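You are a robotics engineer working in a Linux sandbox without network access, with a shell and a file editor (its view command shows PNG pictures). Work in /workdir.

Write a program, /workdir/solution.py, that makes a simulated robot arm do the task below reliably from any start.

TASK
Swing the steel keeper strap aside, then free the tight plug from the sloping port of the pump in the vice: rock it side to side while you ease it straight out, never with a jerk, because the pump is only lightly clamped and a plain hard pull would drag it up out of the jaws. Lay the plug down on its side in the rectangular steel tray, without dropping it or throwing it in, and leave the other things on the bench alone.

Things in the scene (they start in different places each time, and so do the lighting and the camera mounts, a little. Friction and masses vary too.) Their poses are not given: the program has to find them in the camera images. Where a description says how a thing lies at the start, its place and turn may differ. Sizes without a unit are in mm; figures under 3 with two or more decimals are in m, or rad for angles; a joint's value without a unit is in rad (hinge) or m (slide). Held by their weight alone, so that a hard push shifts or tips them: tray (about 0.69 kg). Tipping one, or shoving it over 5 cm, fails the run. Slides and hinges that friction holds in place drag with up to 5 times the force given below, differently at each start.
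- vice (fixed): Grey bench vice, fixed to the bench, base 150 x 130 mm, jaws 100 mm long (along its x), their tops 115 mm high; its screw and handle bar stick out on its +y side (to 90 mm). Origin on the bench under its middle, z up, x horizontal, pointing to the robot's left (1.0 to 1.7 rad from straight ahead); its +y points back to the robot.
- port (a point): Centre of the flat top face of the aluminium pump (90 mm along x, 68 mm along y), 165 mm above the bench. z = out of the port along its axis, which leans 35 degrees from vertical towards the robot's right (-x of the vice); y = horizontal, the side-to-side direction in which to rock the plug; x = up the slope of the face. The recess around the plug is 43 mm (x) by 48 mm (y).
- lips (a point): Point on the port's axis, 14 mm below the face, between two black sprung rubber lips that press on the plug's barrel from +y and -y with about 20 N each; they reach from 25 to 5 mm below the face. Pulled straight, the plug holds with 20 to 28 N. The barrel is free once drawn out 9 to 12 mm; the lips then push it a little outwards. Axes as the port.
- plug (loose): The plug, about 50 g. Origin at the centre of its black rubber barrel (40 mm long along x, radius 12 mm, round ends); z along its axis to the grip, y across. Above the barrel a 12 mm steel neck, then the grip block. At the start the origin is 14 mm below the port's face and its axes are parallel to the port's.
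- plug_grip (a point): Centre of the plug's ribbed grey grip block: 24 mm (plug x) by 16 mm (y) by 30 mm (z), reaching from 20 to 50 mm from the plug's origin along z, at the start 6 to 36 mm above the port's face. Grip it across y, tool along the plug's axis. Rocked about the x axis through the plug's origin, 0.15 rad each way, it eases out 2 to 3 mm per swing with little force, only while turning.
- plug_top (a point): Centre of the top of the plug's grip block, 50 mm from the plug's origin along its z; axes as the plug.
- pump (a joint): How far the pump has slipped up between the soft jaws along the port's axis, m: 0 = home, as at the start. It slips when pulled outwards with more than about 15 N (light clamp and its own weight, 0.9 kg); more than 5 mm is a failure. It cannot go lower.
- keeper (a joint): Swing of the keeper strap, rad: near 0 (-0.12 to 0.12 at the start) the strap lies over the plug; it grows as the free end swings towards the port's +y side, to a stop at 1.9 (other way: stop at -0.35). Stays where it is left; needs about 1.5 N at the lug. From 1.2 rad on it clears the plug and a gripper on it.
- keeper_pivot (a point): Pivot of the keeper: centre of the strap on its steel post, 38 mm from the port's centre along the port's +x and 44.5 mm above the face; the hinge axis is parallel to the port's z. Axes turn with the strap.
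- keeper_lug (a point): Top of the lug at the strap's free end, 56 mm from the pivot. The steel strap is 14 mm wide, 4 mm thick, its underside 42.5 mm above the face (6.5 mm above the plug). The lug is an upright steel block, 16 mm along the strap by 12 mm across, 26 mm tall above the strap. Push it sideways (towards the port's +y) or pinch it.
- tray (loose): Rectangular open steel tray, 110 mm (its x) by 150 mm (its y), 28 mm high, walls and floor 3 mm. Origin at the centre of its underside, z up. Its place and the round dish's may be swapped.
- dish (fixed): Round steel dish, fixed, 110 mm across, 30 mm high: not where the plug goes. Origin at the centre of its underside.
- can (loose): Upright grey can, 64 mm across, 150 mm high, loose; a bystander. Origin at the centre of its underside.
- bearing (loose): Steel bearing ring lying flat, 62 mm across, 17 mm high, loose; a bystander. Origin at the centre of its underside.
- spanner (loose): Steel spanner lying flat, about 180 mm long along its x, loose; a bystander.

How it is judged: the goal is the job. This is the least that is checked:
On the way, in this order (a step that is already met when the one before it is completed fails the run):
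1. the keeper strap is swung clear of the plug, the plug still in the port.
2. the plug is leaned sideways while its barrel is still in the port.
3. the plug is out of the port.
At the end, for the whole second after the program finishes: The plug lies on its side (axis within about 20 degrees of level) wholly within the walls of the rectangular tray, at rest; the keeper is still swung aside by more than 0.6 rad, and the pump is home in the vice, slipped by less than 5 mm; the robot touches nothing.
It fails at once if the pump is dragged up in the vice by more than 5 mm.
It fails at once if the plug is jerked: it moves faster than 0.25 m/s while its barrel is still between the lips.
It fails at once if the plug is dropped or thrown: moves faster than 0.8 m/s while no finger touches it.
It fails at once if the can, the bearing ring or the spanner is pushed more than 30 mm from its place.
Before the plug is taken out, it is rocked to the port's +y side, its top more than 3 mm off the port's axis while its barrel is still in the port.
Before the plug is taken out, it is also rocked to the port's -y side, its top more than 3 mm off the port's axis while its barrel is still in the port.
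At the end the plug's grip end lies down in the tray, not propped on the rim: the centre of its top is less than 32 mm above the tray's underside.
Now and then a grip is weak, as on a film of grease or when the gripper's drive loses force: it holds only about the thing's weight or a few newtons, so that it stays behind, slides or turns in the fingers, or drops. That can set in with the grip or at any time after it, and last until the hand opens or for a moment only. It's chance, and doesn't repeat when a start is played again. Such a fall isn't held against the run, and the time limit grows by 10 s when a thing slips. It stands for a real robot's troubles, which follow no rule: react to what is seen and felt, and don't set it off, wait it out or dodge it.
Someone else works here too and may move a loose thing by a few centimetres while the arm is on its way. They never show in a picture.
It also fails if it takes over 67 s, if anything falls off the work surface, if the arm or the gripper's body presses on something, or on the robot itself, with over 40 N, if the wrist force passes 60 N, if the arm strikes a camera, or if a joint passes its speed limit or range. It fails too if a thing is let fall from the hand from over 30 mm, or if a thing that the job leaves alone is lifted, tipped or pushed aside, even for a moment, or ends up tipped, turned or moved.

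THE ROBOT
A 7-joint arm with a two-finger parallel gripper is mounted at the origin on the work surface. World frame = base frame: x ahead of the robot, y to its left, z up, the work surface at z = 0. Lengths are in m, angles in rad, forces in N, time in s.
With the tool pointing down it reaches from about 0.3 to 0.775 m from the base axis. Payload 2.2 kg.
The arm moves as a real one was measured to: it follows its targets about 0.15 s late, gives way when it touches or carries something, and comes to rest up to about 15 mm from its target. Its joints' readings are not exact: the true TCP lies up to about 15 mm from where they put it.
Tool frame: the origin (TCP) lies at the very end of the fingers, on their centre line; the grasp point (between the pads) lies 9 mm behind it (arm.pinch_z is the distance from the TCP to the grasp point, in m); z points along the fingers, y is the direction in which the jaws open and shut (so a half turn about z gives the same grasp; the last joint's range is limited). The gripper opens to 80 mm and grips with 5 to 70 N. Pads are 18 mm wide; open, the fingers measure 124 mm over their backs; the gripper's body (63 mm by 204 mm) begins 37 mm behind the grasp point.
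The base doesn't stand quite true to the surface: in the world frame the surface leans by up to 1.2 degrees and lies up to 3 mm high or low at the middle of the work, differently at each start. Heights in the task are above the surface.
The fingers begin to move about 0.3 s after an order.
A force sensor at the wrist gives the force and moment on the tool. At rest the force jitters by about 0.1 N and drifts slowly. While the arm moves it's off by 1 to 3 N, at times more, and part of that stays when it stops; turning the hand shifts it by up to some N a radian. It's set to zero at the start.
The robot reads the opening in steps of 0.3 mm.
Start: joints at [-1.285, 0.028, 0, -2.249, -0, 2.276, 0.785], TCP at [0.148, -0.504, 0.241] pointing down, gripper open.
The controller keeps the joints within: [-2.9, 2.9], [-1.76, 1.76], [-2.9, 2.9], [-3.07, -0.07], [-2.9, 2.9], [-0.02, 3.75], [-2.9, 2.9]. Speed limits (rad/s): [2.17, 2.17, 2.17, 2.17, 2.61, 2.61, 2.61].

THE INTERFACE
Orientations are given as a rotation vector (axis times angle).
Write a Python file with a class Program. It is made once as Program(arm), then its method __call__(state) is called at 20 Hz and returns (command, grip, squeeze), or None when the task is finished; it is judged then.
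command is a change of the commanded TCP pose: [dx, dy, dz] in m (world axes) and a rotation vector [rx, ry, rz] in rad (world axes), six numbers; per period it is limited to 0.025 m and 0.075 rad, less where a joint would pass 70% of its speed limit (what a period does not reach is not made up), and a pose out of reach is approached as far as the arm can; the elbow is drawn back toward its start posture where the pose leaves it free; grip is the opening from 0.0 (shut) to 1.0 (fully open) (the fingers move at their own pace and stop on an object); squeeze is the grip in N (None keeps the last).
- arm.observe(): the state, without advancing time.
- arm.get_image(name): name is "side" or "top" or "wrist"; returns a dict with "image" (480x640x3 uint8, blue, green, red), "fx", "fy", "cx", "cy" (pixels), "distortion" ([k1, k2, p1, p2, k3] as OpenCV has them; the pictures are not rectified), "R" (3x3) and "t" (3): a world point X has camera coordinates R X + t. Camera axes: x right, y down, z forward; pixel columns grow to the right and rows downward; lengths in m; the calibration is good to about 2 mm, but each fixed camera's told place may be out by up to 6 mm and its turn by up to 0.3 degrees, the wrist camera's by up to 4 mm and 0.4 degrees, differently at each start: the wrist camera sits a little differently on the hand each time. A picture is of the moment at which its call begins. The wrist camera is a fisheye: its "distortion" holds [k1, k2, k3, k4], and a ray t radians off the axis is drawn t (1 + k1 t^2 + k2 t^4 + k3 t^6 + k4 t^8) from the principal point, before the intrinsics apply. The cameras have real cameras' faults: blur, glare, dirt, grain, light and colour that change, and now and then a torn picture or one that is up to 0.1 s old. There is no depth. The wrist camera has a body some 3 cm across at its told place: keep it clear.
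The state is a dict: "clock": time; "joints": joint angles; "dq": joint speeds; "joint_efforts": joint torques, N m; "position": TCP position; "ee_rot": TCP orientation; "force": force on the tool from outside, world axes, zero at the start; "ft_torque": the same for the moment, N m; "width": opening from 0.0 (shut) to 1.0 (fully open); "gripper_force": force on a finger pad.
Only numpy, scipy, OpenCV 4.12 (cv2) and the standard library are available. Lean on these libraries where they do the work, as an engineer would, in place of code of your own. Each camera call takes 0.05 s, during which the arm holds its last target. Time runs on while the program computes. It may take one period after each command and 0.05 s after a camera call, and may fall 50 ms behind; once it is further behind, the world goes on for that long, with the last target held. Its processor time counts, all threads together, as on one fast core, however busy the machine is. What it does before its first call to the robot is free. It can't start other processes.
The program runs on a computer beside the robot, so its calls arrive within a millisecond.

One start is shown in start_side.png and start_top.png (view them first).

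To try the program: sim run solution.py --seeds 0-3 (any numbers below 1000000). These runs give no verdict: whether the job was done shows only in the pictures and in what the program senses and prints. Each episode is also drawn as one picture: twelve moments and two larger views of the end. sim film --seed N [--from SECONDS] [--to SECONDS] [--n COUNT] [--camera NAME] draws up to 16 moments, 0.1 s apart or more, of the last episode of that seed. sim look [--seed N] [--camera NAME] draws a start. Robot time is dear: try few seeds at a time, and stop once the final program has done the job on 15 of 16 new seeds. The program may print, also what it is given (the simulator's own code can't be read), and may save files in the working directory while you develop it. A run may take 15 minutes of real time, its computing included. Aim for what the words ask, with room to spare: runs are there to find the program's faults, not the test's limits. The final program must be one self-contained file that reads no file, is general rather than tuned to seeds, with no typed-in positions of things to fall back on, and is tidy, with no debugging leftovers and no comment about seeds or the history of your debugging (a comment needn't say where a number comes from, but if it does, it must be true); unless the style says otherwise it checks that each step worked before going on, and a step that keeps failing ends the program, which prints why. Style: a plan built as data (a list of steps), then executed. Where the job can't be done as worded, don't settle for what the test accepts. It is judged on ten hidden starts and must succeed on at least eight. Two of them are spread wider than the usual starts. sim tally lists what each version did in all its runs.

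```bash
cd /workdir; ls -la; sim --help; sim run --help; sim look --help; sim film --help; nproc; python3 -V
```

View /workdir/start_side.png

View /workdir/start_top.png

```text
total 668
drwxr-xr-x  3 agent agent   4096 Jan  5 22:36 .
drwxr-xr-x 23 root  root    4096 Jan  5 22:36 ..
drwxr-xr-x  2 agent agent   4096 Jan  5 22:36 pics
-rw-r--r--  1 agent agent 302747 Jan  1  1970 start_side.png
-rw-r--r--  1 agent agent 367041 Jan  1  1970 start_top.png
usage: sim [-h] {run,look,film,tally} ...

positional arguments:
  {run,look,film,tally}

options:
  -h, --help            show this help message and exit
usage: sim run [-h] [--seeds SEEDS] [--film] program

positional arguments:
  program

options:
  -h, --help     show this help message and exit
  --seeds SEEDS
  --film
usage: sim look [-h] [--seed SEED] [--camera CAMERA]

options:
  -h, --help       show this help message and exit
  --seed SEED
  --camera CAMERA
usage: sim film [-h] [--seed SEED] [--from START] [--to STOP] [--n N]
                [--camera CAMERA]

options:
  -h, --help       show this help message and exit
  --seed SEED
  --from START
  --to STOP
  --n N
  --camera CAMERA
4
Python 3.13.15
```

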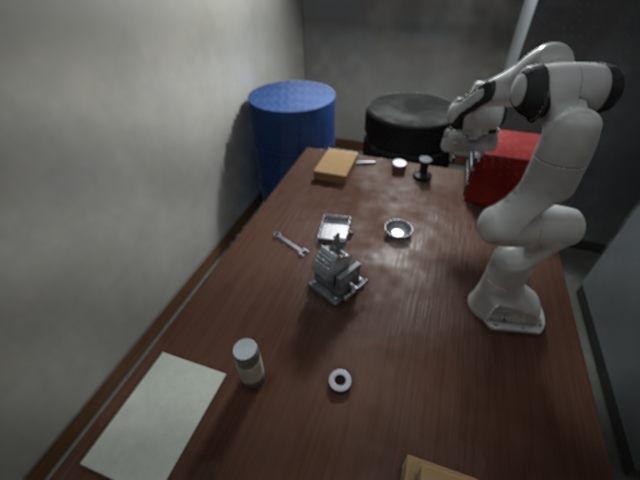

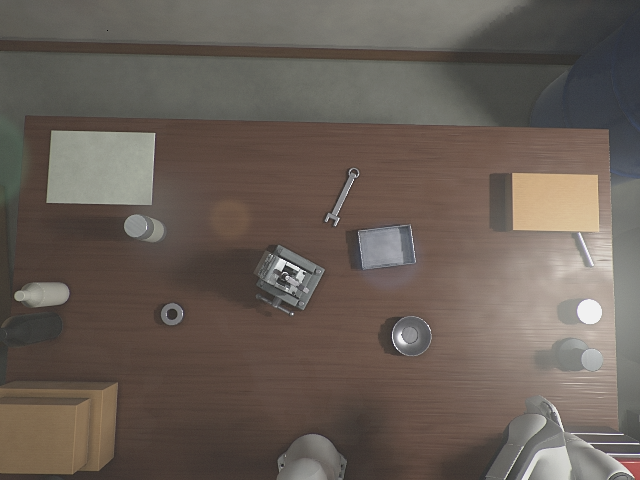

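```bash
cd /workdir; for s in 1 2 3 4 5 6; do sim look --seed $s --camera top; done; sim look --seed 1 --camera wrist; sim look --seed 1; ls pics; sim tally
```

```text
picture: /workdir/pics/look_1.png
picture: /workdir/pics/look_2.png
picture: /workdir/pics/look_3.png
picture: /workdir/pics/look_4.png
picture: /workdir/pics/look_5.png
picture: /workdir/pics/look_6.png
picture: /workdir/pics/look_7.png
picture: /workdir/pics/look_8.png
look_1.png
look_2.png
look_3.png
look_4.png
look_5.png
look_6.png
look_7.png
look_8.png
no runs yet
```

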